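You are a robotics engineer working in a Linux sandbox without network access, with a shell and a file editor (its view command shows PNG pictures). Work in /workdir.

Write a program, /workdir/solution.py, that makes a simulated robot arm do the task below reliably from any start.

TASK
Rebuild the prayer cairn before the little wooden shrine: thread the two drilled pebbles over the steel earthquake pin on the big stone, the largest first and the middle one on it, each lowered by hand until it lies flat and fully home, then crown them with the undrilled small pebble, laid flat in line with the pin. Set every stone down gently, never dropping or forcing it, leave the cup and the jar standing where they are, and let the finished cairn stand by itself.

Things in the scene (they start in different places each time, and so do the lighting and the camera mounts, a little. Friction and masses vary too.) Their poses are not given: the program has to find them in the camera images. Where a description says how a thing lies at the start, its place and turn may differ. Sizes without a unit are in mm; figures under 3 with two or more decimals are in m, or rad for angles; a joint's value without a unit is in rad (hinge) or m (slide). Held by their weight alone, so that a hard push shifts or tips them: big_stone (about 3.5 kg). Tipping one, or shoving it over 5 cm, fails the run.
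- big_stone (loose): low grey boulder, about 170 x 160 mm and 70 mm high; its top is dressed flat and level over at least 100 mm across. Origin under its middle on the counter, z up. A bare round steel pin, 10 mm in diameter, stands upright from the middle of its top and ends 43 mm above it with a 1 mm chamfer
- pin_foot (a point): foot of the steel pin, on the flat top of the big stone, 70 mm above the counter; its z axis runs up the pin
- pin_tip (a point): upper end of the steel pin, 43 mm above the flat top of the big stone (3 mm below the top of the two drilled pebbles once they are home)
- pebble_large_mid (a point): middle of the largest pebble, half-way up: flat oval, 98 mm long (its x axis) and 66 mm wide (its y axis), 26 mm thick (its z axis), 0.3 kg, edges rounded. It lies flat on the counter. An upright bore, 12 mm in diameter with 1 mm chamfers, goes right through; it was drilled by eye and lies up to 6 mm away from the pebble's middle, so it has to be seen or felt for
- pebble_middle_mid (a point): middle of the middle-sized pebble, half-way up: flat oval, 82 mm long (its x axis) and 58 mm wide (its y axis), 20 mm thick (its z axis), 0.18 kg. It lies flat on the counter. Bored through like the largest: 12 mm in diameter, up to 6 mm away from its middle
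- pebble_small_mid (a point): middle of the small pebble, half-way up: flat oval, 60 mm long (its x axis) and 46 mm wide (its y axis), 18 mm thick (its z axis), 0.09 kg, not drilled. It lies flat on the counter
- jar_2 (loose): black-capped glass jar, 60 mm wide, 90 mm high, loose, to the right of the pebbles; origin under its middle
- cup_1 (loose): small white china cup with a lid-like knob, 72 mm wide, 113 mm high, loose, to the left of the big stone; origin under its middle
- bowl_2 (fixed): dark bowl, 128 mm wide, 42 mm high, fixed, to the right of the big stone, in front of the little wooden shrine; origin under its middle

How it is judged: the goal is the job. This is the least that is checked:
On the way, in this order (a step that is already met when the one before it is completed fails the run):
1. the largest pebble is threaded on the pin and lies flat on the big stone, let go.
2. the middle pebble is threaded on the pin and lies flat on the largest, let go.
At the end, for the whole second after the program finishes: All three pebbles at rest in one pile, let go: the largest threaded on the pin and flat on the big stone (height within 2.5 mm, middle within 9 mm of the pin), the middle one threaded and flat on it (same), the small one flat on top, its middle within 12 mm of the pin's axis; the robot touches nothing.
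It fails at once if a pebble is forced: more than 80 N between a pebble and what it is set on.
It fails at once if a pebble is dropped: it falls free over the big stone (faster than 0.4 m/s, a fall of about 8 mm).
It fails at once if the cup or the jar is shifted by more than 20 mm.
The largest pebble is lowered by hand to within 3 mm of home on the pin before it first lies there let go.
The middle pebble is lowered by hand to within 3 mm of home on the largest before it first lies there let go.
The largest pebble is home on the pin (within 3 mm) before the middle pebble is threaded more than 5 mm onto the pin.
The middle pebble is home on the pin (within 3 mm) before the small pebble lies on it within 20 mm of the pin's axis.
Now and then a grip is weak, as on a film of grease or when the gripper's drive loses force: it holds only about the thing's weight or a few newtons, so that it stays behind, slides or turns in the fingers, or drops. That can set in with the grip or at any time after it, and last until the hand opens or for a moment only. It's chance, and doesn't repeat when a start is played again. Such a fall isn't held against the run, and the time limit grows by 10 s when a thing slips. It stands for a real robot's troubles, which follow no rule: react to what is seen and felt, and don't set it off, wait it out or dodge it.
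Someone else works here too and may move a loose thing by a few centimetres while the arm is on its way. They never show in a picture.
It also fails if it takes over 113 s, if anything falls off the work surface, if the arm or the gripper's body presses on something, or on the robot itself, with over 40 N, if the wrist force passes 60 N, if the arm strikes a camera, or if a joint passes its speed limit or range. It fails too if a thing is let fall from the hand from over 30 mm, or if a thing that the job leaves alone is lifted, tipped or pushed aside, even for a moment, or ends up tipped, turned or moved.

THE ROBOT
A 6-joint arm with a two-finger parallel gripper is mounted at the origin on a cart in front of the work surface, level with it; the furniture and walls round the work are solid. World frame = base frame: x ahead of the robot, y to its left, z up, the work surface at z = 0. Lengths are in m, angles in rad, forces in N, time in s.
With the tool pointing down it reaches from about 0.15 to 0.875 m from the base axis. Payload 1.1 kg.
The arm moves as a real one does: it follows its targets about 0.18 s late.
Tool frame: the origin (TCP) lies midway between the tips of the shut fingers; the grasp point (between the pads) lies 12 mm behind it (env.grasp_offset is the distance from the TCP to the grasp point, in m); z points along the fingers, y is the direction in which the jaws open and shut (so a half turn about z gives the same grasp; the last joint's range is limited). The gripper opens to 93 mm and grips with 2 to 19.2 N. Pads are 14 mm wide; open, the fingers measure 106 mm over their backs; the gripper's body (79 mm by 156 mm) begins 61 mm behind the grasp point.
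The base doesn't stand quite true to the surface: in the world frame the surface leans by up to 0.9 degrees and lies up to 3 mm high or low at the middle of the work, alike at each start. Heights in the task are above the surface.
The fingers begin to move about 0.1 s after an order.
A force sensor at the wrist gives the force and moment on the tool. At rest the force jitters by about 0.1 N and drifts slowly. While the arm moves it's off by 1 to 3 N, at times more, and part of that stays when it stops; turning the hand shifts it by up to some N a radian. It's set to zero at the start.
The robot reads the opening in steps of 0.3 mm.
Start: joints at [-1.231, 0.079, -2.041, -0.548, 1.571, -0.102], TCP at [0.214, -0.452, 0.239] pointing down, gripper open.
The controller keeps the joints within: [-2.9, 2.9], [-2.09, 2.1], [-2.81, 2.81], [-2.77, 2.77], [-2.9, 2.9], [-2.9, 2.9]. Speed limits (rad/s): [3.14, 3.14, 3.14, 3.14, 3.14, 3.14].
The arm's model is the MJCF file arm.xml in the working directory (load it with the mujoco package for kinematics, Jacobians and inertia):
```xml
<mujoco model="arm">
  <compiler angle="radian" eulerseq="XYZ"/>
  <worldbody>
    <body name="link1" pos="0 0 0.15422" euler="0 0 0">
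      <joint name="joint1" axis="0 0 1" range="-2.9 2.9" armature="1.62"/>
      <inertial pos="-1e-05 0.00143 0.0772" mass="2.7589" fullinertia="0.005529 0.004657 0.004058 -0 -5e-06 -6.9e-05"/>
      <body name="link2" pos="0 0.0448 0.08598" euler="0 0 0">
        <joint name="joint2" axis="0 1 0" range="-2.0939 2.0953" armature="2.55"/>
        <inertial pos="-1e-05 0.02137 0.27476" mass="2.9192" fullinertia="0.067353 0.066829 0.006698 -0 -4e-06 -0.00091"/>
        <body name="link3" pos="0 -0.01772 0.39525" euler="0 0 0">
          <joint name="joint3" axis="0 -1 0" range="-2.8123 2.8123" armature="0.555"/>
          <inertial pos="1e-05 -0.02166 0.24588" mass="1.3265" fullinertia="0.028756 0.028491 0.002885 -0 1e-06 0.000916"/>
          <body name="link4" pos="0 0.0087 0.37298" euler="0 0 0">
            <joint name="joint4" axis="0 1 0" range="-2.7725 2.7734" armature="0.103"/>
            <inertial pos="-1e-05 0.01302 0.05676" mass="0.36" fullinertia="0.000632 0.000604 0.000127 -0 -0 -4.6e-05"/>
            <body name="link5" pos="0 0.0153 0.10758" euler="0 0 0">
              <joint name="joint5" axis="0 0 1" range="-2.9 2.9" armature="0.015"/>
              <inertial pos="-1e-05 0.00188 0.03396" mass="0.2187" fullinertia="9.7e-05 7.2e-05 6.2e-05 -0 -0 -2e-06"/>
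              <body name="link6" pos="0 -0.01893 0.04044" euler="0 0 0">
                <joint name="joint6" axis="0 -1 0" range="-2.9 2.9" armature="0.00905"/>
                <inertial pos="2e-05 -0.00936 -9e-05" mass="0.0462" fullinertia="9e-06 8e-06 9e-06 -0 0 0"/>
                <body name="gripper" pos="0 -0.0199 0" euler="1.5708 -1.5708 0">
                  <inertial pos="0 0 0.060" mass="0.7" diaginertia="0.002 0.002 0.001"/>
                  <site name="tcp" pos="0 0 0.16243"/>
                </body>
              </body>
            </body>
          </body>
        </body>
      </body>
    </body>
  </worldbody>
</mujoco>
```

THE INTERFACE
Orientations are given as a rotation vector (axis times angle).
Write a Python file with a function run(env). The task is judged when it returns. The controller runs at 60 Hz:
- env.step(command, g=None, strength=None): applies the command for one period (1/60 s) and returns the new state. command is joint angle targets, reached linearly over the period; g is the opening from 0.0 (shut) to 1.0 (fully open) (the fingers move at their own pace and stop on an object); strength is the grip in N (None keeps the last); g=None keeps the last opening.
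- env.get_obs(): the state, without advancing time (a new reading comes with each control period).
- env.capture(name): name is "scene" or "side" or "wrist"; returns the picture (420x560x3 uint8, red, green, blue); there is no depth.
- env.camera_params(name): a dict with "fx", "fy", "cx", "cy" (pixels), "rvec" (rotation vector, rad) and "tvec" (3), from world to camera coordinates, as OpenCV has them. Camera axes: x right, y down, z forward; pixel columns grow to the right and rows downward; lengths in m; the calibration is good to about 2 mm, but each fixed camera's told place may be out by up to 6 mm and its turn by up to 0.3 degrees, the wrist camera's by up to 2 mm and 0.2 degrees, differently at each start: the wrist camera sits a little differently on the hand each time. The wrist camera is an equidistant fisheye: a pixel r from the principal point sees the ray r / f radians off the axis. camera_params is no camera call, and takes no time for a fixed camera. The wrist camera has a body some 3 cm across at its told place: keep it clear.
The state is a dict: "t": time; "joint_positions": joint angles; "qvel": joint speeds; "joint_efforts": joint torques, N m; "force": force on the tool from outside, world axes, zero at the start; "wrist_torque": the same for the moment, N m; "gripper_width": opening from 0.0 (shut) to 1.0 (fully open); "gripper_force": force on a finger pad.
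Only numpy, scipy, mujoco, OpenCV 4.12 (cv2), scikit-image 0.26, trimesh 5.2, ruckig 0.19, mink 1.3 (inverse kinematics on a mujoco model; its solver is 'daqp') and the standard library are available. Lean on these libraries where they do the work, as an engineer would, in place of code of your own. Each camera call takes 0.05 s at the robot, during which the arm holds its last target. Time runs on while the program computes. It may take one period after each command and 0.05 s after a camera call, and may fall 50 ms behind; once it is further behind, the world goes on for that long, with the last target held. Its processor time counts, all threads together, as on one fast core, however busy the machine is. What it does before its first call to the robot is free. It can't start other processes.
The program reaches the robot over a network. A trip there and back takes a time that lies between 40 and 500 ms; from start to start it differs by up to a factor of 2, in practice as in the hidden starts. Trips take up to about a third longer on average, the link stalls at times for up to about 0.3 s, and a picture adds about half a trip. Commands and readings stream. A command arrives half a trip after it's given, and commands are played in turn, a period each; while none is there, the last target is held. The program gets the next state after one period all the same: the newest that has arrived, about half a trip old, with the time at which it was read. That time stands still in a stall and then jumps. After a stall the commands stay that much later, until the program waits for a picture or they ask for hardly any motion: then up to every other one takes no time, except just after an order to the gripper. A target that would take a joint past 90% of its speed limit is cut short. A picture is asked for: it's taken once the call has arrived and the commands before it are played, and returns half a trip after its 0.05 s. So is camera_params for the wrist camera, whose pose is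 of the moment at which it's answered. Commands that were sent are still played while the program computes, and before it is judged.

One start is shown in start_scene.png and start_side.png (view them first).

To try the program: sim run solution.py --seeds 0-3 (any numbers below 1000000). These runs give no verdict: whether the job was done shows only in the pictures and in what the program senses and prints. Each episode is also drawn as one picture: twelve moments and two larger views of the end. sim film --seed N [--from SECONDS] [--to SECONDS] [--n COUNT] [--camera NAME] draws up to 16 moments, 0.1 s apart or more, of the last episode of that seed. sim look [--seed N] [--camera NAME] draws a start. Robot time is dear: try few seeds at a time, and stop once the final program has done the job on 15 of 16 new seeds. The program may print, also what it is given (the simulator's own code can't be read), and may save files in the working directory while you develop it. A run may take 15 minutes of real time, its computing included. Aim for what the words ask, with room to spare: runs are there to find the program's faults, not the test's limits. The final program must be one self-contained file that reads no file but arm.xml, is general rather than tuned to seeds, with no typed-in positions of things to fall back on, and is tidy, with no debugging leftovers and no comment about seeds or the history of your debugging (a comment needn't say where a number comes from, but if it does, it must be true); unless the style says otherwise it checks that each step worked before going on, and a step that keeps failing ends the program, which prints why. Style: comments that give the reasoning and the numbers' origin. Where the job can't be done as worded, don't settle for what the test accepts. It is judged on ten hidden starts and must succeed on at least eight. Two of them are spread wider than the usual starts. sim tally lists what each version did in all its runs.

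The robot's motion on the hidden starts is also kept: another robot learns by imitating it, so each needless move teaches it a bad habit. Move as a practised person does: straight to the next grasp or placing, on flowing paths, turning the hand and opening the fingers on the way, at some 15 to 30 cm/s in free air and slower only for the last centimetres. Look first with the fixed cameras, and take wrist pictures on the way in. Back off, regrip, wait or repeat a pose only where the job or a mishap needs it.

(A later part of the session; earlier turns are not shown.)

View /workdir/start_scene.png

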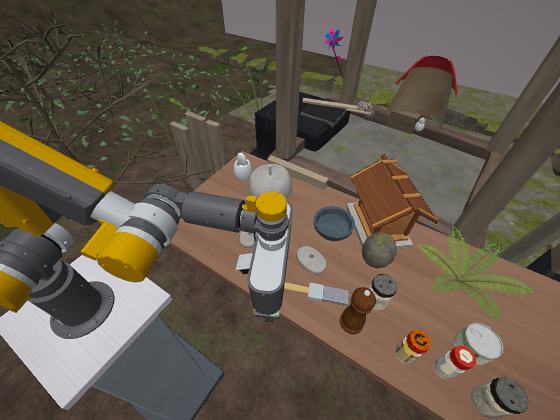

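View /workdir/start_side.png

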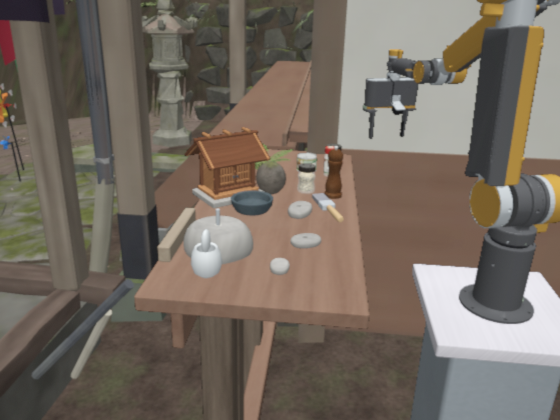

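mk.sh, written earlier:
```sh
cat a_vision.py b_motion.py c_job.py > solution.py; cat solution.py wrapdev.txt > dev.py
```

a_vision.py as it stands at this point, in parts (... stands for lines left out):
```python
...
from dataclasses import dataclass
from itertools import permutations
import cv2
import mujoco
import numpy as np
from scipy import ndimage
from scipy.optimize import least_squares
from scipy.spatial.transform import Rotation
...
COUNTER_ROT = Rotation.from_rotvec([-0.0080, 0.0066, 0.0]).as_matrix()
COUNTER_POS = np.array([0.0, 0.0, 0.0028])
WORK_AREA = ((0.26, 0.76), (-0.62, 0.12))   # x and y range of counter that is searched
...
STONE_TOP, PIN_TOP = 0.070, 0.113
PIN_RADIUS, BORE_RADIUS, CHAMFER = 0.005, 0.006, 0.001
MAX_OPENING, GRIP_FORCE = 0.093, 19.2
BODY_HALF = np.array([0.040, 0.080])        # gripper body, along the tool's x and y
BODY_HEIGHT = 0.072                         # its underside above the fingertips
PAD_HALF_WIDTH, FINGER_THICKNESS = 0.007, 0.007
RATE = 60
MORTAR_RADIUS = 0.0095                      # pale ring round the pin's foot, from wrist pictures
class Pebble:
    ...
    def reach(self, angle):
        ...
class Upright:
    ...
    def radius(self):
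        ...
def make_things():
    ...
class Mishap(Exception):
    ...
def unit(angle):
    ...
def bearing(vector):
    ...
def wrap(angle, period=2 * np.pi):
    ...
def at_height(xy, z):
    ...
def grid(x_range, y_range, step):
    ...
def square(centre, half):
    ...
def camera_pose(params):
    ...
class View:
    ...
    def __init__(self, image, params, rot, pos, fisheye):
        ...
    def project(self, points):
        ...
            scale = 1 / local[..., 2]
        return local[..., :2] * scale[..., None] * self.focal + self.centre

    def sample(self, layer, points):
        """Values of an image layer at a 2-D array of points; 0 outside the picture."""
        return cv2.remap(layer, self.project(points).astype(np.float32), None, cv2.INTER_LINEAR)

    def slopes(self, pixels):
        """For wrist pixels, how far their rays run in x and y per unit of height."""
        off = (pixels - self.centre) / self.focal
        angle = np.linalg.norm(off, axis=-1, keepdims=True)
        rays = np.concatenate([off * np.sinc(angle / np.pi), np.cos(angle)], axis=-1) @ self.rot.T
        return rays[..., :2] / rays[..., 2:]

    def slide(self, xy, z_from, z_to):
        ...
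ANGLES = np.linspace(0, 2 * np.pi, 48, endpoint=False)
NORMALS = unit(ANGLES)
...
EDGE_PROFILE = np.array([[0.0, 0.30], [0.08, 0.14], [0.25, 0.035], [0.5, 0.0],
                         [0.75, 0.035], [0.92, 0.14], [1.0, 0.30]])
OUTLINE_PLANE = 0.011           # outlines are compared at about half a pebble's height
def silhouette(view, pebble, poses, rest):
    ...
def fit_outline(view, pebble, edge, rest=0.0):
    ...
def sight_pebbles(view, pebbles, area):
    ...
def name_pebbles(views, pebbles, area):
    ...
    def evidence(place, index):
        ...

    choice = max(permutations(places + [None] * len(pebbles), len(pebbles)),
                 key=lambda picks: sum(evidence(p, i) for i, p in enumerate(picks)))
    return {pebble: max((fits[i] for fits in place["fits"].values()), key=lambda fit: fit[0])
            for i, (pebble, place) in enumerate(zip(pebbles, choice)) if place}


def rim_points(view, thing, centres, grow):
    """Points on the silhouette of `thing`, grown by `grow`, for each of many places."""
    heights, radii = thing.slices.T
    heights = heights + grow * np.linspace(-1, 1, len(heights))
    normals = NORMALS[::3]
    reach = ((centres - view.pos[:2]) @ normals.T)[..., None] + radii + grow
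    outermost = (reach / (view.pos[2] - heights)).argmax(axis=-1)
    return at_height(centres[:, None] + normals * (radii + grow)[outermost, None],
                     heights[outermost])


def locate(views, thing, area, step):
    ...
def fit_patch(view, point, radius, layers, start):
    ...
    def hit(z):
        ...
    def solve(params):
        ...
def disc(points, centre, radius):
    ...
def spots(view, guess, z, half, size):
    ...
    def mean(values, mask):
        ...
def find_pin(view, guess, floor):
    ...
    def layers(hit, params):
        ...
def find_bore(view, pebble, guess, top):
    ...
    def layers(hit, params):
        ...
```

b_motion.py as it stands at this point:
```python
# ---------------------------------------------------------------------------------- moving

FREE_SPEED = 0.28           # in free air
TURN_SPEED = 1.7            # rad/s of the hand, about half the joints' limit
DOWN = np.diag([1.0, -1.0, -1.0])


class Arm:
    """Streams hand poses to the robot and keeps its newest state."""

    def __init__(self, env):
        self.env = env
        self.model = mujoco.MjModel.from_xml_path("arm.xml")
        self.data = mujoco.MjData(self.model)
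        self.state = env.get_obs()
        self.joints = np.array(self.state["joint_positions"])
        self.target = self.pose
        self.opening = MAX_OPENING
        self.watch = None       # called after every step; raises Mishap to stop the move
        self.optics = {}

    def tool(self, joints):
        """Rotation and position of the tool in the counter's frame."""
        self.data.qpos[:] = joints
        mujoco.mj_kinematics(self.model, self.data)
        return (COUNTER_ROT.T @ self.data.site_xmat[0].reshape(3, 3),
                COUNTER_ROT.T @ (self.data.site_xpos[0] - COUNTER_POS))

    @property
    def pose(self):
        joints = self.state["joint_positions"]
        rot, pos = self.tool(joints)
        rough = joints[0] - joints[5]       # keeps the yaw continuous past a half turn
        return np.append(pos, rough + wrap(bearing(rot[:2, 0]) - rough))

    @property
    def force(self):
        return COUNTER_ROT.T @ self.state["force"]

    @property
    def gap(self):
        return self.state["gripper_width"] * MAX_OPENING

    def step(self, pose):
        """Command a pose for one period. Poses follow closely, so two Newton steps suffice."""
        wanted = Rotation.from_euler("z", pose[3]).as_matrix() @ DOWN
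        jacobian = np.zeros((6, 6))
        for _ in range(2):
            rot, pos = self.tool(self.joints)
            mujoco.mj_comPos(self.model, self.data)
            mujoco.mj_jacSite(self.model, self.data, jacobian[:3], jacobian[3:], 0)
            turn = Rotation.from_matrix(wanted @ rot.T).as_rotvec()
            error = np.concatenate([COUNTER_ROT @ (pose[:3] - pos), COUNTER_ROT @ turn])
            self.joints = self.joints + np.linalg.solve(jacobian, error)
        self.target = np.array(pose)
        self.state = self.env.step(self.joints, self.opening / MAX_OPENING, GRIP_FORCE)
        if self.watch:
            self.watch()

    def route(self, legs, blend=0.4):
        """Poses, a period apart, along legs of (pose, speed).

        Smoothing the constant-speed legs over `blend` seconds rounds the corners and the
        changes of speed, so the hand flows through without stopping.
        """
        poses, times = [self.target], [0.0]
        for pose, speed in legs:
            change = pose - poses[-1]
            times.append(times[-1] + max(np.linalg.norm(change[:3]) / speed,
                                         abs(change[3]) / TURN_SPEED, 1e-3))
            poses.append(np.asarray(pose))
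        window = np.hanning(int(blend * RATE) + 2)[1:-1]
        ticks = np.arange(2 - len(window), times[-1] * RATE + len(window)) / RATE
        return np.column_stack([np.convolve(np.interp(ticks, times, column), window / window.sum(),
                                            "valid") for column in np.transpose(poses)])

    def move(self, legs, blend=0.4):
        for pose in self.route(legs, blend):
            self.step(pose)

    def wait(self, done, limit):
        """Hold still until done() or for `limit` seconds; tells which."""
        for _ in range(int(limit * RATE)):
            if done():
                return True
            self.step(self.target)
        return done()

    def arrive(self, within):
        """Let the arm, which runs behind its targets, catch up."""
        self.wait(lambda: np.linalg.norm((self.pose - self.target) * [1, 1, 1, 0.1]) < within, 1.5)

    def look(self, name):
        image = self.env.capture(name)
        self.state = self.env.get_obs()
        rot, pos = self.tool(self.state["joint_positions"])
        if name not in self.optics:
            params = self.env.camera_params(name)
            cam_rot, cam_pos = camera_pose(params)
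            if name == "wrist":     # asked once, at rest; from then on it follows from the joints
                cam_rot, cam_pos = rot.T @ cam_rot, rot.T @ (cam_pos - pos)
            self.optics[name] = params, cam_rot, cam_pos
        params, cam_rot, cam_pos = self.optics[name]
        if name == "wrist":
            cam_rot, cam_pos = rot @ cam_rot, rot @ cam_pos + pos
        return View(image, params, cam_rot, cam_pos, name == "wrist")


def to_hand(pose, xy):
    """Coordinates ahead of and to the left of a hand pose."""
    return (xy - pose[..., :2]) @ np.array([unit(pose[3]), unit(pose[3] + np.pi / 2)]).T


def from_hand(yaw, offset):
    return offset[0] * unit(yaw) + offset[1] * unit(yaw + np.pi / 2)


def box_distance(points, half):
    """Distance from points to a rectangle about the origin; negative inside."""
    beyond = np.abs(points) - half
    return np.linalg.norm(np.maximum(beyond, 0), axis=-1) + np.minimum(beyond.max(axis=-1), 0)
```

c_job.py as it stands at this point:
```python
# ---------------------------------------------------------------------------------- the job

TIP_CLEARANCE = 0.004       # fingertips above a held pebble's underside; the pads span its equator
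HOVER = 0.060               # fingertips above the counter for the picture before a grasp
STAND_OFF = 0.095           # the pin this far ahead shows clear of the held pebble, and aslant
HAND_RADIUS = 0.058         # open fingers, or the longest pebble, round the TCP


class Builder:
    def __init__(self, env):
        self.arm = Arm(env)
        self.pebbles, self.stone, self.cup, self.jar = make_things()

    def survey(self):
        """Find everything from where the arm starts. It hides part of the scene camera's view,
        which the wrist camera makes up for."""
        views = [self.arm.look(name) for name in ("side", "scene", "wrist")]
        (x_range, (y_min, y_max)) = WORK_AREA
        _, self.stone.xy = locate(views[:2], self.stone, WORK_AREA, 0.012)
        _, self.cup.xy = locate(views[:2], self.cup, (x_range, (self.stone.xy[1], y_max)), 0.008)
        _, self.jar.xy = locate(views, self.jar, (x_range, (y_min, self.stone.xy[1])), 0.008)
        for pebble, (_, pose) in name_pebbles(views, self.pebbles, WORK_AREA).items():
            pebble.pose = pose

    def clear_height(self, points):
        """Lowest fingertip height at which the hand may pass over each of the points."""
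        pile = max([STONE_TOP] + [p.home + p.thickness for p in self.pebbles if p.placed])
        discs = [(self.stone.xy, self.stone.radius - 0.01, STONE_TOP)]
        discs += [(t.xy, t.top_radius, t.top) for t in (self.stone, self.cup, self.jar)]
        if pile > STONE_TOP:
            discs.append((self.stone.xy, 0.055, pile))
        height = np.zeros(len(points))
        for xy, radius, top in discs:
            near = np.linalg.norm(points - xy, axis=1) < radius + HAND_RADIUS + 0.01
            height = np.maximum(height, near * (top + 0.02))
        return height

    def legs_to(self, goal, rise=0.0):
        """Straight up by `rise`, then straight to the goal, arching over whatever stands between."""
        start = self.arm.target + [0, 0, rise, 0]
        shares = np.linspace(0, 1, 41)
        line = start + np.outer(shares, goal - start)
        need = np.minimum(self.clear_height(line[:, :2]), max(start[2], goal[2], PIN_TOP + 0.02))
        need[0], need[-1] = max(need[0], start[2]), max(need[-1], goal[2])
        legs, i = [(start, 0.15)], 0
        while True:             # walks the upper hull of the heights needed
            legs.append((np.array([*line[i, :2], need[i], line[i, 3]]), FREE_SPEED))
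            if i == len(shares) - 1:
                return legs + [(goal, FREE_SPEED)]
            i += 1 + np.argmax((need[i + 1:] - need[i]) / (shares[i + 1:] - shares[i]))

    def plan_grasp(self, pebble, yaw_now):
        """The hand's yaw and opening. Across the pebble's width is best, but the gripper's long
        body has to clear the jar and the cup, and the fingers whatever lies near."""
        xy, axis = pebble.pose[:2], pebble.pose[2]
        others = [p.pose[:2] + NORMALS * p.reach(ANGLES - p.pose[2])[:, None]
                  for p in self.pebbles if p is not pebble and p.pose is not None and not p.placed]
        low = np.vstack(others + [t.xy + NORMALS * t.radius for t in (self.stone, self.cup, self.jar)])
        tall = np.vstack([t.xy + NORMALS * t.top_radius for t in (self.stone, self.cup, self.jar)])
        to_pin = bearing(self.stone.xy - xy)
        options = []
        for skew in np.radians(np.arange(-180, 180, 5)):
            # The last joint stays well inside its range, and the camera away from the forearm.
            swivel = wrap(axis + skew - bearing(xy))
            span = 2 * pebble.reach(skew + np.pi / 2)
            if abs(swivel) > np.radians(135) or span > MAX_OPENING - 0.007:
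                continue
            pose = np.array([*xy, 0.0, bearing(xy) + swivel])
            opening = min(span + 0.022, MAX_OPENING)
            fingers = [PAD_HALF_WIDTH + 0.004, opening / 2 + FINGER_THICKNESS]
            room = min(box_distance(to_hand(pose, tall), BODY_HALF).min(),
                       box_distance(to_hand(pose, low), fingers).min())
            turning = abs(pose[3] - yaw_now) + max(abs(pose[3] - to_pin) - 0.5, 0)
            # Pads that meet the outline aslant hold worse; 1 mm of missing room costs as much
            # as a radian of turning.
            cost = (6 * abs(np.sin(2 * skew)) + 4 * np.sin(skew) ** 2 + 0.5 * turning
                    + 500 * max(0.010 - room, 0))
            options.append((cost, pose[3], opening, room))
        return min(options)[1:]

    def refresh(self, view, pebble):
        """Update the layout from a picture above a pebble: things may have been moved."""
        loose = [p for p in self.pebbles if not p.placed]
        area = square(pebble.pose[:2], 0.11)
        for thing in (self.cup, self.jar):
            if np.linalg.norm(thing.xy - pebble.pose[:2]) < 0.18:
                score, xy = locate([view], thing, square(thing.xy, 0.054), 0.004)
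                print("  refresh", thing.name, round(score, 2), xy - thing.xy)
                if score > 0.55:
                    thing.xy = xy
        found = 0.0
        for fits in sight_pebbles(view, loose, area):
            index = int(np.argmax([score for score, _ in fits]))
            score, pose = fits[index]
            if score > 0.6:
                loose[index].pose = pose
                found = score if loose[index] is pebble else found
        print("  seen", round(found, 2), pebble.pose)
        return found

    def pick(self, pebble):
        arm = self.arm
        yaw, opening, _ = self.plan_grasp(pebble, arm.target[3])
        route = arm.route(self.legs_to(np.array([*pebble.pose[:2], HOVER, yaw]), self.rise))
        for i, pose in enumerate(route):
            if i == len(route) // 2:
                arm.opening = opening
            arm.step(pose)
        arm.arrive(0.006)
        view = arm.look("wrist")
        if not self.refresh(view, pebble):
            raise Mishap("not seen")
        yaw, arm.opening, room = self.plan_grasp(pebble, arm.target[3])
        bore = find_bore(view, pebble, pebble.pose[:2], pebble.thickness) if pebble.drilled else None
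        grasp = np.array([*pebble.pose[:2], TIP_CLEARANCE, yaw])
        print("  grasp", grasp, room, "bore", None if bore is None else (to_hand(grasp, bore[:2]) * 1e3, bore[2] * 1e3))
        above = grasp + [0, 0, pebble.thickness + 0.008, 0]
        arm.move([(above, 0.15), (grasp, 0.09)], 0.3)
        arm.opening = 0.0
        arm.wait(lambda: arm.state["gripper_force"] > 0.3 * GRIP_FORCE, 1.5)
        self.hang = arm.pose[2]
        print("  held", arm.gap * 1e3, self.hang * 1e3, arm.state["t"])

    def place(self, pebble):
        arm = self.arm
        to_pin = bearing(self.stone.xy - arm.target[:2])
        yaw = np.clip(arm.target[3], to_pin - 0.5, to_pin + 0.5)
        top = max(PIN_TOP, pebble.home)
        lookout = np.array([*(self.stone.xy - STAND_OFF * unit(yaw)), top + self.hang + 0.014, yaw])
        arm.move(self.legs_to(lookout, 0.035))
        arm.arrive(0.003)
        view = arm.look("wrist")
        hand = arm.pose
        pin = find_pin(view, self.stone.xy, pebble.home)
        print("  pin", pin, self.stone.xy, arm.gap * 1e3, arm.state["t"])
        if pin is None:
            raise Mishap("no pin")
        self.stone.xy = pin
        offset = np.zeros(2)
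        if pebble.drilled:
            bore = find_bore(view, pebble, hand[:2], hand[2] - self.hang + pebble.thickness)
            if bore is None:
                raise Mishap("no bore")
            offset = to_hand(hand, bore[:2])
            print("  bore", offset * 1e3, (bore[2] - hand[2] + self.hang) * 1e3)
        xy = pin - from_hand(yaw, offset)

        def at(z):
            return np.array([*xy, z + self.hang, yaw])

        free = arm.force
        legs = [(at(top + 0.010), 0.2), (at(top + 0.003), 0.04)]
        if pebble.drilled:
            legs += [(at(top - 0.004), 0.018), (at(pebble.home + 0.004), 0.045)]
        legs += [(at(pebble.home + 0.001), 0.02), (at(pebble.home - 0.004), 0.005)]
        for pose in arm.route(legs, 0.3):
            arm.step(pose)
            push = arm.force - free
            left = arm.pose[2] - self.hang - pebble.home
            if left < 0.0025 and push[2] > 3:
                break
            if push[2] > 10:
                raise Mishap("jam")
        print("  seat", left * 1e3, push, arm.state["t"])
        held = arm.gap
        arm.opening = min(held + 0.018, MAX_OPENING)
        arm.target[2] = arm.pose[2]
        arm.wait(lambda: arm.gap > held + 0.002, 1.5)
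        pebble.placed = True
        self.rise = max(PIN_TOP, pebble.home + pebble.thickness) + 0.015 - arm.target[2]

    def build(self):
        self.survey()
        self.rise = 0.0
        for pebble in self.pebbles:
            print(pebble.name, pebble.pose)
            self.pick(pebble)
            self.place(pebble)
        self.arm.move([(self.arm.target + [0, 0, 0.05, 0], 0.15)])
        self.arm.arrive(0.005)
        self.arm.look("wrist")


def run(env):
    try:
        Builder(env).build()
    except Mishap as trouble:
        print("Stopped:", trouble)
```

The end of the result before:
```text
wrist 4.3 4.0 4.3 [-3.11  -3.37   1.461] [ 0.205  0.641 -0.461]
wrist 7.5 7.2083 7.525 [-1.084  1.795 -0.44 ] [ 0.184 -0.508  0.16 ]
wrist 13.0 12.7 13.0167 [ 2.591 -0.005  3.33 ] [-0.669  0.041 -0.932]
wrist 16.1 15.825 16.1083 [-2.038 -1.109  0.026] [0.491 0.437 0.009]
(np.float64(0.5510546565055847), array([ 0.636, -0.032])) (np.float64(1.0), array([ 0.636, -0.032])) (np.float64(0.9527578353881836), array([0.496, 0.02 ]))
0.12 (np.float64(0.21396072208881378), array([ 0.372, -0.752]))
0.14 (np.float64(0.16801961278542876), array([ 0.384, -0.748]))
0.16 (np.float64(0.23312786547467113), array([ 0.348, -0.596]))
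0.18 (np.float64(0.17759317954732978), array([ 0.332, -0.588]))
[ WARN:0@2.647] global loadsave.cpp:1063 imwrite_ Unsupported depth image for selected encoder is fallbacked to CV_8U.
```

```bash
cd /workdir; python tr.py d/r_fb72.pk 17.1 20 2
```

```text
17.11 [ 636.9 -161.1  117.8] [ 630.7 -173.4  127.4] g 0 0.6 0.0 [0.1 1.8 0.1] [ 0.06 -0.03  0.02]
17.14 [ 636.9 -161.1  117.2] [ 632.4 -169.8  126.6] g 0 0.6 0.0 [-0.  2. -0.] [ 0.06 -0.02  0.02]
17.18 [ 636.9 -161.1  116.6] [ 633.6 -167.   125.6] g 0 0.6 0.0 [ 0.6  2.2 -0.3] [ 0.07 -0.02  0.01]
17.22 [ 636.9 -161.1  116. ] [ 634.7 -164.6  124.4] g 0 0.6 0.0 [ 0.   1.7 -0.4] [ 0.06 -0.01  0.02]
17.25 [ 636.9 -161.1  115.4] [ 635.4 -163.4  123.4] g 0 0.6 0.0 [-0.1  1.4 -0.3] [ 0.05 -0.02  0.02]
17.27 [ 636.9 -161.1  114.8] [ 635.7 -162.8  122.6] g 0 0.6 0.0 [-0.2  1.1  0.1] [ 0.04 -0.01  0.01]
17.31 [ 636.9 -161.1  114. ] [ 636.  -162.3  121.7] g 0 0.6 0.0 [ 0.2  1.1 -0.6] [ 0.03 -0.    0.01]
17.34 [ 636.9 -161.2  113.1] [ 636.2 -162.   120.8] g 0 0.6 0.0 [-0.1  0.9 -1. ] [ 0.03 -0.01  0.01]
17.38 [ 636.9 -161.2  112.1] [ 636.5 -161.9  119.9] g 0 0.6 0.0 [-0.1  1.2 -0.6] [ 0.03 -0.    0.01]
17.42 [ 636.9 -161.2  110.8] [ 636.6 -161.9  119.3] g 0 0.6 0.0 [-0.2  1.2 -0.2] [0.03 0.   0.02]
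17.46 [ 636.8 -161.2  109.4] [ 636.9 -161.9  118.7] g 0 0.6 0.0 [0.  1.2 0.3] [ 0.03 -0.01  0.02]
17.48 [ 636.8 -161.2  108. ] [ 637.  -161.9  118.3] g 0 0.6 0.0 [ 0.1  1.3 -0. ] [ 0.03 -0.    0.02]
17.50 [ 636.8 -161.2  106.6] [ 637.1 -161.9  118.1] g 0 0.6 0.0 [ 0.1  1.2 -0.2] [0.03 0.   0.01]
17.52 [ 636.8 -161.2  105.4] [ 637.2 -161.9  117.8] g 0 0.6 0.0 [ 0.2  1.2 -0.1] [ 0.03 -0.    0.01]
17.58 [ 636.8 -161.2  104.3] [ 637.5 -161.9  116.9] g 0 0.6 0.0 [0.1 1.3 0.1] [ 0.03 -0.01  0.01]
17.62 [ 636.8 -161.2  103.5] [ 637.5 -161.8  116. ] g 0 0.6 0.0 [-0.4  1.4  0.2] [ 0.03 -0.01  0.02]
17.66 [ 636.8 -161.2  102.7] [ 637.5 -161.8  115.2] g 0 0.6 0.0 [-0.5  1.2 -0.1] [0.02 0.   0.02]
17.68 [ 636.8 -161.2  102.2] [ 637.4 -161.7  114.4] g 0 0.6 0.0 [-0.5  1.3  0.1] [0.02 0.01 0.02]
17.72 [ 636.8 -161.2  101.7] [ 637.3 -161.6  113.3] g 0 0.6 0.0 [ 0.2  1.8 -0.1] [0.04 0.   0.02]
17.76 [ 636.8 -161.2  101.4] [ 637.5 -161.6  112.3] g 0 0.6 4.1 [-4.5  2.7  8.1] [0.27 0.84 0.02]
```

```bash
cd /workdir; python - <<'E'
s=open('a_vision.py').read()
s=s.replace('''def rim_points(''','''def trace_pebble(view, pebble, rest, centre, near, far):
    """Find a pebble by its edges alone, which also works on stone of its own colour.

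    Its middle is sought from `near` to `far` away from `centre`, lying at the height `rest`.
    Returns the share of the outline that shows an edge, and the pose.
    """
    step, border = 0.001, 55
    cells = grid(*square(centre, far + border * step), step)
    grey = view.sample(view.grey, at_height(cells, rest + 0.6 * pebble.thickness))
    shade = cv2.GaussianBlur(np.log(grey + 10), (0, 0), 1.0)
    slope = np.stack(np.gradient(shade), axis=-1)
    angles = ANGLES[::2]
    edges = []
    for angle in angles:        # an edge counts where the shade changes by 1 % a mm across it
        crossing = np.abs(slope @ unit(angle)) - 2 * np.abs(slope @ unit(angle + np.pi / 2))
        edges.append(cv2.blur(np.clip(crossing / 0.01, 0, 1).astype(np.float32), (3, 3)))
    rows, columns = grey.shape
    middles = cells[border:-border, border:-border]
    distance = np.linalg.norm(middles - centre, axis=-1)
    allowed = (distance >= near) & (distance <= far)
    best = 0.0, None
    for axis in np.radians(np.arange(0, 180, 7.5)):
        # The point of a convex outline with a given normal follows from its support function.
        reach = pebble.reach(angles - axis) - 0.001
        swing = (pebble.reach(angles - axis + 0.01) - pebble.reach(angles - axis - 0.01)) / 0.02
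        points = reach[:, None] * unit(angles) + swing[:, None] * unit(angles + np.pi / 2)
        shifts = np.round(points / step).astype(int)
        score = allowed * sum(edge[border + i:rows - border + i, border + j:columns - border + j]
                              for edge, (i, j) in zip(edges, shifts)) / len(angles)
        if score.max() > best[0]:
            best = score.max(), np.append(middles.reshape(-1, 2)[score.argmax()], axis)
    return best


def clutter(view, pebble):
    """Points round a pebble on the counter that are not bare wood: brush, bowl and the like."""
    cells = grid(*square(pebble.pose[:2], 0.07), 0.003)
    # Dark grey is left out, as the fingers themselves are dark.
    blue = view.rgb[..., 2] > 1.15 * view.rgb[..., 0] + 5
    shade = view.grey / view.wood_grey
    layer = (shade > 1.25) | (view.wood < 0.5) & (shade > 0.8) | blue & (shade > 0.35)
    taken = view.sample(layer.astype(np.float32), at_height(cells, OUTLINE_PLANE)) > 0.5
    beyond = (cells @ NORMALS.T - silhouette(view, pebble, pebble.pose[None], 0.0)).max(axis=-1)
    return cells[ndimage.binary_opening(taken & (beyond > 0.004), np.ones((2, 2)))]


def rim_points(''')
s=s.replace('''    def slopes(''','''    def shows(self, points):
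        pixels = self.project(points)
        return np.all((pixels > 0) & (pixels < self.grey.shape[::-1]))

    def slopes(''')
open('a_vision.py','w').write(s)
s=open('b_motion.py').read()
s=s.replace('''        self.target = self.pose
''','''        self.target = self.pose
        self.stride = np.zeros(4)       # the target's change in the last period
''').replace('''        self.watch = None       # called after every step; raises Mishap to stop the move
''','')
s=s.replace('''        self.target = np.array(pose)
''','''        self.stride, self.target = pose - self.target, np.array(pose)
''').replace('''        if self.watch:
            self.watch()
''','')
s=s.replace('''    def move(self, legs, blend=0.4):
        for pose in self.route(legs, blend):
            self.step(pose)
''','''    def move(self, legs, blend=0.4):
        for pose in self.route(legs, blend):
            self.step(pose)

    def brake(self):
        """Come to rest smoothly from the middle of a move."""
        for stride in np.outer(np.linspace(1, 0, RATE // 4), self.stride):
            self.step(self.target + stride)

    def relent(self, lift):
        """Stop pressing: the target runs ahead of the hand, so bring it back to the hand's
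        height plus `lift`, within a few periods."""
        start, height = self.target, self.pose[2] + lift
        for share in (0.25, 0.5, 0.75, 1.0):
            self.step(start + [0, 0, share * (height - start[2]), 0])
''')
s=s.replace('''        image = self.env.capture(name)
        self.state = self.env.get_obs()
        rot, pos = self.tool(self.state["joint_positions"])
''','''        before = np.array(self.state["joint_positions"])
        image = self.env.capture(name)
        self.state = self.env.get_obs()
        # The picture falls about two thirds of the way from the last state to this one, and the
        # arm's last millimetres die away quickly, so it was a little nearer still to this one.
        rot, pos = self.tool(0.2 * before + 0.8 * np.array(self.state["joint_positions"]))
''')
s=s.replace('''        return View(image, params, cam_rot, cam_pos, name == "wrist")
''','''        self.seen_from = np.append(pos, bearing(rot[:2, 0]))
        return View(image, params, cam_rot, cam_pos, name == "wrist")
''').replace('''        self.optics = {}
''','''        self.optics = {}
        self.seen_from = None           # the hand's pose in the last picture
''')
open('b_motion.py','w').write(s)
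E
cat > c_job.py <<'E'
# ---------------------------------------------------------------------------------- the job

TIP_CLEARANCE = 0.004       # fingertips above a held pebble's underside; the pads span its equator
HOVER = 0.060               # fingertips above a pebble's underside for the picture before a grasp
STAND_OFF = 0.095           # the pin this far ahead shows clear of the held pebble, and aslant
HAND_RADIUS = 0.058         # open fingers, or the longest pebble, round the TCP
EMPTY_GAP = 0.013           # fingers closer than this hold nothing, or only the pin
ATTEMPTS = 5


class Builder:
    def __init__(self, env):
        self.arm = Arm(env)
        self.pebbles, self.stone, self.cup, self.jar = make_things()
        self.uprights = (self.stone, self.cup, self.jar)
        self.exit_height = 0.0      # the hand rises straight to this height before it travels
        self.free_spot = None       # hand pose at which the pebble in work last lay on the counter
        self.hang = TIP_CLEARANCE   # how far the held pebble's underside is below the fingertips
        self.bore_ahead = None      # where along the hand the held pebble's bore should be
        self.jams = 0

    @property
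    def loose(self):
        return [pebble for pebble in self.pebbles if not pebble.placed]

    def survey(self):
        """Find everything from where the arm starts. It hides part of the scene camera's view,
        which the wrist camera makes up for."""
        views = [self.arm.look(name) for name in ("side", "scene", "wrist")]
        x_range, (y_min, y_max) = WORK_AREA
        score, self.stone.xy = locate(views[:2], self.stone, WORK_AREA, 0.012)
        if score < 0.2:
            raise Mishap("the big stone is not in sight")
        # The task puts the cup to the stone's left and the jar to its right.
        _, self.cup.xy = locate(views[:2], self.cup, (x_range, (self.stone.xy[1], y_max)), 0.008)
        _, self.jar.xy = locate(views, self.jar, (x_range, (y_min, self.stone.xy[1])), 0.008)
        for pebble, (_, pose) in name_pebbles(views, self.pebbles, WORK_AREA).items():
            pebble.pose = pose

    # Planning

    def clear_height(self, points):
        """Lowest fingertip height at which the hand may pass over each of the points."""
        discs = [(self.stone.xy, self.stone.radius - 0.015, STONE_TOP)]
        discs += [(thing.xy, thing.top_radius, thing.top) for thing in self.uprights]
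        discs += [(self.stone.xy, pebble.length / 2 + 0.006, pebble.home + pebble.thickness)
                  for pebble in self.pebbles if pebble.placed]
        # 10 mm to the side for what the cameras may be out by, 20 mm above for rounded corners.
        return np.max([(np.linalg.norm(points - xy, axis=1) < radius + HAND_RADIUS + 0.010)
                       * (top + 0.020) for xy, radius, top in discs], axis=0)

    def legs_to(self, goal):
        """Up out of the last grasp, then straight to the goal, arching over what stands between."""
        start = self.arm.target.copy()
        start[2], self.exit_height = max(start[2], self.exit_height), 0.0
        shares = np.linspace(0, 1, 41)
        line = start + np.outer(shares, goal - start)
        need = self.clear_height(line[:, :2])
        need[0], need[-1] = max(need[0], start[2]), max(need[-1], goal[2])
        legs, i = [(start, 0.18)], 0
        while True:                 # walks along the upper hull of the heights needed
            legs.append((np.array([*line[i, :2], need[i], line[i, 3]]), FREE_SPEED))
            if i == len(shares) - 1:
                return legs
            i += 1 + np.argmax((need[i + 1:] - need[i]) / (shares[i + 1:] - shares[i]))

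    def plan_grasp(self, pebble, litter=()):
        """The hand's yaw and opening, and the room that they leave.

        Across the pebble's width is best, but the gripper's long body has to clear the jar and
        the cup, and the fingers whatever lies near.
        """
        xy, axis = pebble.pose[:2], pebble.pose[2]
        tips = pebble.rest + TIP_CLEARANCE
        tall = [t.xy + NORMALS * t.top_radius for t in self.uprights if t.top > tips + BODY_HEIGHT - 0.01]
        low = [t.xy + NORMALS * (t.radius if tips < STONE_TOP else t.top_radius) for t in self.uprights]
        low += [p.pose[:2] + NORMALS * p.reach(ANGLES - p.pose[2])[:, None] for p in self.pebbles
                if p is not pebble and p.pose is not None and p.rest + p.thickness > tips]
        low = np.vstack(low + [np.reshape(litter, (-1, 2))])
        to_pin = bearing(self.stone.xy - xy)
        options = []
        for skew in np.radians(np.arange(-180, 180, 5)):
            # The last joint stays well inside its range, and the camera away from the forearm.
            swivel = wrap(axis + skew - bearing(xy))
            span = 2 * pebble.reach(skew + np.pi / 2)
            if abs(swivel) > np.radians(135) or span > MAX_OPENING - 0.008:
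                continue
            pose = np.array([*xy, 0.0, bearing(xy) + swivel])
            turning = abs(pose[3] - self.arm.target[3]) + max(abs(pose[3] - to_pin) - 0.5, 0)
            body_room = min([box_distance(to_hand(pose, rim), BODY_HALF).min() for rim in tall] + [1])
            near = to_hand(pose, low)
            for play in (0.022, 0.012):
                opening = min(span + play, MAX_OPENING)
                # The fingers are placed from the same picture as their surroundings, or are
                # near things that a touch doesn't harm, so they need less room than the body.
                finger_room = box_distance(near, [PAD_HALF_WIDTH, opening / 2 + FINGER_THICKNESS]).min()
                lack = max(0.010 - body_room, 0) + max(0.005 - finger_room, 0)
                # Pads that meet the outline aslant hold worst. 1 mm of missing room costs as
                # much as a radian of turning.
                cost = (3 * abs(np.sin(2 * skew)) + 3 * np.sin(skew) ** 2 + 0.5 * turning
                        + 0.5 * (play < 0.02) + 500 * lack)
                options.append((cost, pose[3], opening, min(body_room, finger_room)))
        return min(options)[1:]

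    def lookout(self, height):
        """The hand pose short of the pin, and facing it, that needs little turning from here."""
        xy, yaw = self.arm.target[:2], self.arm.target[3]
        if np.linalg.norm(self.stone.xy - xy) > 0.02:
            to_pin = bearing(self.stone.xy - xy)
            yaw = np.clip(yaw, to_pin - 0.5, to_pin + 0.5)
        yaw = bearing(self.stone.xy) + np.clip(yaw - bearing(self.stone.xy), -2.0, 2.0)
        return np.array([*(self.stone.xy - STAND_OFF * unit(yaw)), height, yaw])

    # Picking up

    def refresh(self, view, pebble):
        """Update the layout from a picture above a pebble, as things may have been moved.
        Returns how well that pebble was seen."""
        if pebble.rest > 0:
            score, pose = trace_pebble(view, pebble, pebble.rest, pebble.pose[:2], 0.0, 0.02)
            if score > 0.4:
                pebble.pose = pose
                return 1.0
            return 0.0
        for thing in (self.cup, self.jar):
            if (np.linalg.norm(thing.xy - pebble.pose[:2]) < 0.18
                    and view.shows(rim_points(view, thing, thing.xy[None], 0.0))):
                still, _ = locate([view], thing, square(thing.xy, 0.009), 0.006)
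                moved, xy = locate([view], thing, square(thing.xy, 0.054), 0.006)
                DBG("refresh", thing.name, round(still, 2), round(moved, 2), xy - thing.xy)
                if moved > max(still + 0.2, 0.6) and np.linalg.norm(xy - pebble.pose[:2]) > 0.06:
                    thing.xy = xy
        seen, loose = 0.0, self.loose
        for fits in sight_pebbles(view, loose, square(pebble.pose[:2], 0.12)):
            (score, pose), which = max(zip(fits, loose), key=lambda pair: pair[0][0])
            if which is pebble and score > max(seen, 0.5):
                seen, pebble.pose = score, pose
            elif which is not pebble and score > 0.7:
                which.pose = pose
        if seen < 0.7:              # against the big stone, its colour doesn't set it apart
            score, pose = trace_pebble(view, pebble, 0.0, pebble.pose[:2], 0.0, 0.03)
            if score > 0.6:
                seen, pebble.pose = 1.0, pose
        return seen

    def hover(self, pebble):
        """Go above the pebble, turning the hand and setting the fingers on the way, and look."""
        arm = self.arm
        for _ in range(2):
            yaw, opening, _ = self.plan_grasp(pebble)
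            route = arm.route(self.legs_to(np.array([*pebble.pose[:2], pebble.rest + HOVER, yaw])))
            for i, pose in enumerate(route):
                if i == len(route) * 2 // 3:
                    arm.opening = opening
                arm.step(pose)
            arm.arrive(0.006)
            view = arm.look("wrist")
            seen = self.refresh(view, pebble)
            DBG("seen", round(seen, 2), pebble.pose, arm.state["t"])
            if not seen:
                raise Mishap("it is not where it was seen")
            # Only a pebble that was moved half behind a finger needs a second look.
            if seen > 0.7 or np.linalg.norm(pebble.pose[:2] - arm.target[:2]) < 0.01:
                break
        return view

    def pick(self, pebble):
        arm = self.arm
        view = self.hover(pebble)
        yaw, arm.opening, room = self.plan_grasp(pebble, () if pebble.rest else clutter(view, pebble))
        grasp = np.array([*pebble.pose[:2], pebble.rest + TIP_CLEARANCE, yaw])
        top = pebble.rest + pebble.thickness
        bore = find_bore(view, pebble, grasp[:2], top) if pebble.drilled else None
        self.bore_ahead = None if bore is None else to_hand(grasp, bore[:2])[0]
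        DBG("grasp", grasp, "skew", round(np.degrees(wrap(yaw - pebble.pose[2], np.pi))), "room", round(room * 1e3), arm.opening, "bore", None if bore is None else to_hand(grasp, bore[:2]) * 1e3)

        # Any correction is made before the fingers, or the body, come down among other things.
        shift = np.linalg.norm((grasp - arm.target) * [1, 1, 0, 0.08])
        above = np.array([*grasp[:2], top + 0.012 if shift < 0.012 else arm.target[2] - 0.010, yaw])
        free = arm.force
        legs = [(above, 0.15), (grasp + [0, 0, 0.015, 0], 0.12 if room > 0.005 else 0.04),
                (grasp, 0.07 if room > 0.005 else 0.03)]
        self.exit_height = top + 0.015
        for pose in arm.route(legs, 0.3):
            arm.step(pose)
            if arm.force[2] - free[2] > 7:
                arm.relent(0.002)
                if arm.pose[2] > top - 0.006:
                    raise Mishap("the hand came down on something")
                break
        arm.opening = 0.0
        arm.wait(lambda: arm.state["gripper_force"] > 0.5 * GRIP_FORCE or arm.gap < EMPTY_GAP, 1.2)
        self.hang = arm.pose[2] - pebble.rest
        DBG("held", round(arm.gap * 1e3, 1), round(self.hang * 1e3, 1), arm.state["gripper_force"], arm.state["t"])
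        if not pebble.rest:
            self.free_spot = grasp
        if arm.gap < pebble.width - 0.006 or arm.state["gripper_force"] < 0.5 * GRIP_FORCE:
            self.let_go(pebble.width)
            raise Mishap("the grip did not take")

    # Setting down

    def carry(self, goal):
        for pose in self.arm.route(self.legs_to(goal)):
            self.arm.step(pose)
            if self.arm.gap < EMPTY_GAP:
                self.arm.brake()
                raise Mishap("it slipped out of the fingers")

    def let_go(self, width=0.0):
        """Open just wide enough to leave the pebble alone, and see that the fingers have moved."""
        arm = self.arm
        held = arm.gap
        arm.opening = min(max(held, width) + 0.018, MAX_OPENING)
        if not arm.wait(lambda: arm.gap > min(held + 0.002, arm.opening - 0.001), 2.0):
            raise Mishap("the fingers do not open")

    def aim(self, pebble):
        """Carry the pebble to just short of the pin and look. Returns the hand pose that puts
        its bore, or the small pebble's middle, over the pin."""
        arm = self.arm
        goal = self.lookout(max(PIN_TOP, pebble.home) + self.hang + 0.016)
        # If the stone was moved, the pin may be behind the held pebble or out of the picture.
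        for back in (0.0, 0.04):
            self.carry(goal + [*(-back * unit(goal[3])), back, 0])
            arm.arrive(0.003)
            view = arm.look("wrist")
            if arm.gap < pebble.width - 0.004:
                raise Mishap("it slipped in the fingers")
            pin = find_pin(view, self.stone.xy, pebble.home)
            DBG("pin", pin, self.stone.xy, arm.state["t"])
            if pin is not None:
                break
        else:
            raise Mishap("the pin does not show as it should")
        self.stone.xy, hand, offset = pin, arm.seen_from, np.zeros(2)
        if pebble.drilled:
            top = hand[2] - self.hang + pebble.thickness
            bore = find_bore(view, pebble, hand[:2], top)
            if bore is None:
                raise Mishap("its bore does not show in the hand")
            offset = to_hand(hand, bore[:2])
            DBG("bore", offset * 1e3, "dz", round((bore[2] - top) * 1e3, 1))
            if self.bore_ahead is not None:
                # The camera looks at the bore aslant, so a pebble that sagged or tilted seems to
                # have moved along the hand. Both sightings have a share in the estimate.
                if abs(offset[0] - self.bore_ahead) > 0.004:
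                    raise Mishap("it shifted in the fingers")
                offset[0] = 0.7 * offset[0] + 0.3 * self.bore_ahead
            # Along the hand is the least certain direction, so after a jam try to either side.
            offset[0] += (0.0, 0.0, 0.002, -0.002)[self.jams % 4]
        return np.array([*(pin - from_hand(goal[3], offset)), goal[2], goal[3]])

    def lower(self, pebble, over):
        """Bring the pebble over the pin and down until the wrist feels that it is home."""
        arm = self.arm
        top = max(PIN_TOP, pebble.home)

        def at(underside):
            return np.array([*over[:2], underside + self.hang, over[3]])

        # The force arrives some 0.4 s after the command that caused it, and the arm yields by
        # 1 mm for about 5 N. The speeds keep a jam below 40 N and the seating near 5 N.
        legs = [(at(top + 0.012), 0.2), (at(top + 0.005), 0.04)]
        if pebble.drilled:
            legs += [(at(top - 0.005), 0.018), (at(pebble.home + 0.006), 0.035)]
        legs += [(at(pebble.home + 0.0005), 0.018), (at(pebble.home - self.hang - 0.001), 0.003)]
        free, sidestep = arm.force, np.zeros(4)
        for pose in arm.route(legs, 0.3):
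            arm.step(pose + sidestep)
            push = arm.force - free
            left = arm.pose[2] - self.hang - pebble.home
            if arm.gap < pebble.width - 0.005:
                arm.relent(0.002)
                raise Mishap("it slipped over the pin")
            # Near home a light touch will do. Higher up, only a firm stop counts: either the
            # pebble has sagged in the fingers, at most until its equator is at their tips, and
            # is home early, or it has caught on the pin.
            if push[2] > (3 if left < 0.0015 else 9):
                arm.relent(0.0)
                DBG("seat", round(left * 1e3, 1), push, sidestep * 1e3, arm.state["t"])
                if left < pebble.thickness / 2 - self.hang + 0.002:
                    return
                self.jams += 1
                raise Mishap("it caught on the pin")
            # Give way to the pin's sideways push; up to 3 N may be the sensor's own error.
            side = np.linalg.norm(push[:2])
            if side > 3 and 0.0015 < left < top - pebble.home + 0.002:
                sidestep[:2] += push[:2] / side * min(side - 3, 8) * 0.0003 / RATE
        raise Mishap("nothing was felt under it")

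    def place(self, pebble):
        over = self.aim(pebble)
        self.lower(pebble, over)
        self.let_go()
        self.exit_height = max(PIN_TOP, pebble.home + pebble.thickness) + 0.015
        pebble.pose = np.array([*over[:2], over[3] + pebble.pose[2] - self.free_spot[3]])
        pebble.rest, pebble.placed, self.jams = pebble.home, True, 0

    def is_home(self, view, pebble):
        """Whether the picture shows the pebble lying in its place in the cairn."""
        if pebble.drilled:
            pin = find_pin(view, self.stone.xy, pebble.home + pebble.thickness)
            if pin is None:
                return False
            self.stone.xy = pin
        score, pose = trace_pebble(view, pebble, pebble.home, self.stone.xy, 0.0, 0.009)
        DBG("home?", round(score, 2), pose, self.stone.xy)
        if score > 0.55:
            pebble.pose, pebble.rest = pose, pebble.home
        return score > 0.55

    # Putting mishaps right

    def put_back(self, pebble):
        """Lay a badly held pebble on the counter again, where it settles flat for a new grasp."""
        arm = self.arm
        if np.linalg.norm(arm.target[:2] - self.stone.xy) < 0.13:
            self.exit_height = PIN_TOP + 0.03
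        # It may hang end down, by half its length.
        self.carry(self.free_spot + [0, 0, pebble.length / 2, 0])
        free = arm.force
        for pose in arm.route([(self.free_spot + [0, 0, 0.06, 0] * (arm.target[2] > 0.07), 0.1), (self.free_spot, 0.035)], 0.3):
            arm.step(pose)
            if arm.force[2] - free[2] > 10:
                arm.relent(0.0)
                break
        arm.arrive(0.002)
        self.let_go(pebble.width)
        self.exit_height = arm.target[2] + 0.03
        pebble.pose[:2], pebble.rest = self.free_spot[:2], 0.0

    def search(self, pebble):
        """Find a pebble that has got away: in its place, on the counter, or on the big stone."""
        arm = self.arm
        goal = arm.target.copy()
        near_stone = np.linalg.norm(goal[:2] - self.stone.xy) < 0.15 and goal[2] > STONE_TOP
        if arm.gap < pebble.width:
            self.let_go(pebble.width)
        if near_stone:
            self.exit_height = PIN_TOP + 0.035
            goal = self.lookout(PIN_TOP + 0.045)
        arm.move(self.legs_to(np.maximum(goal, [-np.inf, -np.inf, HOVER + 0.02, -np.inf])))
        arm.arrive(0.003)
        wrist = arm.look("wrist")
        if near_stone and self.is_home(wrist, pebble):
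            pebble.placed = True
            return
        found = name_pebbles([wrist], self.loose, WORK_AREA)
        if found.get(pebble, [0])[0] < 0.7:
            found = name_pebbles([wrist, arm.look("side"), arm.look("scene")], self.loose, WORK_AREA)
        DBG("search", {p.name: f for p, f in found.items()})
        for other, (score, pose) in found.items():
            if score > 0.65:
                other.pose, other.rest = pose, 0.0
        if found.get(pebble, [0])[0] > 0.65:
            return
        # It may lie on the stone or the pile, lean from one to the other, or touch the stone's foot.
        ledges = [(0.0, 0.08, 0.16), (STONE_TOP, 0.0, 0.075)]
        ledges += [(rest, 0.0, 0.06) for p in self.pebbles if p.placed
                   for rest in (p.home + p.thickness / 2, p.home + p.thickness)]
        traces = [(*trace_pebble(wrist, pebble, rest, self.stone.xy, near, far), rest)
                  for rest, near, far in ledges]
        DBG("traces", traces)
        score, pose, rest = max(traces, key=lambda trace: trace[0])
        if score > 0.5:
            pebble.pose, pebble.rest = pose, rest
        elif pebble in found:
            pebble.pose, pebble.rest = found[pebble][1], 0.0
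        else:
            pebble.pose = None

    def settle(self, pebble):
        """Get one pebble into its place, putting right what goes wrong on the way."""
        for _ in range(ATTEMPTS):
            try:
                if self.arm.opening == 0 and self.arm.gap > EMPTY_GAP:
                    self.put_back(pebble)
                elif self.troubled or pebble.pose is None:
                    self.search(pebble)
                if pebble.placed:
                    return
                if pebble.pose is None:
                    raise Mishap("it is not in sight")
                self.pick(pebble)
                self.place(pebble)
                return
            except Mishap as trouble:
                print(f"{self.arm.state['t']:.1f} s, {pebble.name}: {trouble}")
                self.troubled = True
                # A pebble that is on its way out of the fingers is given time to show it.
                self.arm.wait(lambda: self.arm.gap < EMPTY_GAP or self.arm.opening > 0, 0.3)
        raise Mishap(f"the {pebble.name} could not be placed in {ATTEMPTS} attempts")

    def build(self):
        arm = self.arm
        self.survey()
        for pebble in self.pebbles:
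            DBG(pebble.name, pebble.pose)
            self.troubled = False
            self.settle(pebble)
        arm.move(self.legs_to(np.array([*arm.target[:2], self.exit_height + 0.02, arm.target[3]])))
        arm.arrive(0.004)
        if not self.is_home(arm.look("wrist"), self.pebbles[-1]):
            raise Mishap("the small pebble is not seen on top of the cairn")
        print("The cairn stands.")


def DBG(*a):
    print("   ", *a)


def run(env):
    try:
        Builder(env).build()
    except Mishap as trouble:
        print("Stopped:", trouble)
E
sed -i 's/for pose in arm.route(\[(self.free_spot + \[0, 0, 0.06, 0\] \* (arm.target\[2\] > 0.07), 0.1), (self.free_spot, 0.035)\], 0.3):/for pose in arm.route([(self.free_spot + [0, 0, pebble.length \/ 2, 0], 0.1), (self.free_spot, 0.035)], 0.3):/' c_job.py
sh mk.sh; sim run dev.py --seeds 1,8,19
```

```text
seed 1: ran (31.71 s, 0.51 s of it while the program computed)
  peaks (forces smoothed over 0.04 s; joint_speed as a share of its limit): {'wrist_N': 9.37, 'joint_speed': 0.67}
  printed:
        large pebble [0.4872 0.0145 0.2094]
        seen 0.92 [0.4817 0.0151 0.1833] 4.3917
        grasp [0.4817 0.0151 0.004  0.1833] skew 0 room 72 0.088 bore [ 3.3143 -3.0107]
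        held 65.5 4.3 11.065395653131418 5.6
        pin [ 0.6371 -0.1576] [ 0.632 -0.164] 7.55
        bore [ 4.5029 -1.1234] dz -0.5
        seat 0.0 [-1.315   0.8851  3.3872] [0. 0. 0. 0.] 10.9667
        middle pebble [ 0.4519 -0.287   1.2566]
        seen 0.96 [ 0.4445 -0.2904  1.2566] 13.6083
        grasp [ 0.4445 -0.2904  0.004   1.2566] skew 0 room 89 0.07999999999999999 bore [ 2.7509 -3.0433]
        held 57.1 4.4 19.211358220054535 14.825
        pin None [ 0.6371 -0.1576] 16.775
        pin [ 0.6358 -0.1591] [ 0.6371 -0.1576] 18.05
        bore [ 2.068  -1.1977] dz -4.6
        seat -0.1 [-2.904  -0.6002  3.1563] [0. 0. 0. 0.] 20.8917
        small pebble [ 0.398  -0.142  -0.0785]
        seen 0.95 [ 0.3968 -0.1353 -0.1309] 23.35
        grasp [ 0.3968 -0.1353  0.004  -0.1309] skew 0 room 151 0.06799999999999998 bore None
        held 44.5 4.4 19.35927083559136 24.6
        pin [ 0.6369 -0.1574] [ 0.6358 -0.1591] 26.4417
        seat -0.1 [-1.0473  0.1336  3.5511] [0. 0. 0. 0.] 28.5167
        home? 0.87 [ 0.6349 -0.1524  2.8798] [ 0.6369 -0.1574]
    The cairn stands.
    saved d/r_99bd.pk
seed 8: ran (68.9 s, 1.03 s of it while the program computed)
  peaks (forces smoothed over 0.04 s; joint_speed as a share of its limit): {'wrist_N': 5.75, 'joint_speed': 0.48}; upsets: ['pebble_large was moved 16 mm at 2.9 s']
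  printed:
        large pebble [ 0.4379 -0.1694  1.3875]
        seen 0.9 [ 0.4482 -0.1363  1.2566] 3.825
        grasp [ 0.4482 -0.1363  0.004  -1.885 ] skew 0 room 52 0.088 bore [ 3.644  -2.7496]
        held 65.5 4.5 10.217295329784974 5.2417
        pin [ 0.673  -0.1944] [ 0.632 -0.164] 7.2417
        bore [ 3.7068 -1.6046] dz -3.6
        seat -0.4 [-0.6832  0.3249  3.0646] [0. 0. 0. 0.] 11.0167
        middle pebble [ 0.3445 -0.2759  1.4137]
        seen 0.9 [ 0.3464 -0.2747  1.4137] 14.1583
        grasp [ 0.3464 -0.2747  0.004  -1.7279] skew 0 room 109 0.07999999999999999 bore [-2.4299  3.1261]
        held 57.1 4.5 19.213219356606714 15.4167
        pin None [ 0.673  -0.1944] 17.6
        pin [ 0.6628 -0.2018] [ 0.673  -0.1944] 18.9583
        bore [-2.3306  4.3254] dz -5.1
    23.2 s, middle pebble: nothing was felt under it
        seen 0.87 [ 0.3479 -0.2754  1.4137] 28.6333
        grasp [ 0.3479 -0.2754  0.004  -1.7279] skew 0 room 108 0.07999999999999999 bore [-2.5107  3.0475]
        held 57.1 4.7 19.213577712653205 29.8583
        pin None [ 0.6628 -0.2018] 32.0583
        pin None [ 0.6628 -0.2018] 33.3333
    33.3 s, middle pebble: the pin does not show as it should
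        seen 0.9 [ 0.3494 -0.2758  1.4137] 38.1917
        grasp [ 0.3494 -0.2758  0.004  -1.7279] skew 0 room 108 0.07999999999999999 bore [-2.4341  3.0777]
        held 57.1 4.6 19.212986337952316 39.4
        pin None [ 0.6628 -0.2018] 41.6583
        pin [ 0.6604 -0.2034] [ 0.6628 -0.2018] 43.15
        bore [-2.4667  4.3074] dz -5.4
    47.5 s, middle pebble: nothing was felt under it
        seen 0.87 [ 0.351  -0.2765  1.4137] 52.8917
        grasp [ 0.351  -0.2765  0.004  -1.7279] skew 0 room 106 0.07999999999999999 bore [-2.5932  3.0799]
        held 57.1 4.7 19.21171732064977 54.225
    55.3 s, middle pebble: it slipped out of the fingers
        search {'middle pebble': (np.float64(0.7551225497125498), array([ 0.3506, -0.2751,  1.4137]))}
        seen 0.92 [ 0.3536 -0.2765  1.4137] 57.975
        grasp [ 0.3536 -0.2765  0.004  -1.7279] skew 0 room 106 0.07999999999999999 bore [-2.512   2.9761]
        held 57.1 4.6 19.209914143184506 59.2
        pin None [ 0.6604 -0.2034] 61.4667
        pin [ 0.6591 -0.2041] [ 0.6604 -0.2034] 62.8
        bore [-2.5803  4.2985] dz -4.9
    67.1 s, middle pebble: nothing was felt under it
    Stopped: the middle pebble could not be placed in 5 attempts
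    saved d/r_3118.pk
seed 19: ran (33.58 s, 0.4 s of it while the program computed)
  peaks (forces smoothed over 0.04 s; joint_speed as a share of its limit): {'wrist_N': 11.6, 'joint_speed': 0.36}
  printed:
        large pebble [ 0.474  -0.0555  0.4974]
        seen 0.95 [ 0.4642 -0.0572  0.4712] 4.7917
        grasp [ 0.4642 -0.0572  0.004   0.4712] skew 0 room 66 0.088 bore [-2.915   2.9687]
        held 65.2 4.3 19.215909861850378 6.1333
        pin [ 0.6343 -0.1607] [ 0.632 -0.152] 8.1833
        bore [-2.1884  4.5719] dz -3.1
        seat -0.0 [-2.5279  1.2179  3.5059] [0. 0. 0. 0.] 11.65
        middle pebble [ 0.4418 -0.3928  2.6442]
        refresh jar 0.58 0.51 [-0.006  0.   ]
        seen 0.97 [ 0.4385 -0.3914  2.6442] 14.6833
        grasp [ 0.4385 -0.3914  0.004  -0.672 ] skew -10 room 11 0.08162783979296204 bore [-3.1286  2.5268]
        held 58.0 4.4 19.102055043877044 16.5333
        pin [ 0.6337 -0.1607] [ 0.6343 -0.1607] 19.125
        bore [-2.8339  4.161 ] dz -4.5
        seat -0.1 [-1.1161  0.0085  3.218 ] [0. 0. 0. 0.] 22.0083
        small pebble [ 0.4504 -0.2957  1.021 ]
        seen 0.94 [ 0.4473 -0.2989  0.9687] 24.825
        grasp [ 0.4473 -0.2989  0.004   0.9687] skew 0 room 79 0.06799999999999998 bore None
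        held 44.5 4.5 19.227526727558484 26.1667
        pin [ 0.6339 -0.1616] [ 0.6337 -0.1607] 28.2
        seat -0.1 [-0.4711  0.1199  3.3446] [0. 0. 0. 0.] 30.2917
        home? 0.92 [ 0.6359 -0.1616  1.0472] [ 0.6339 -0.1616]
    The cairn stands.
    saved d/r_4512.pk
seed 1 drawn, picture: /workdir/pics/film_19_1.png
seed 8 drawn, picture: /workdir/pics/film_19_8.png
seed 19 drawn, picture: /workdir/pics/film_19_19.png
3 run
```

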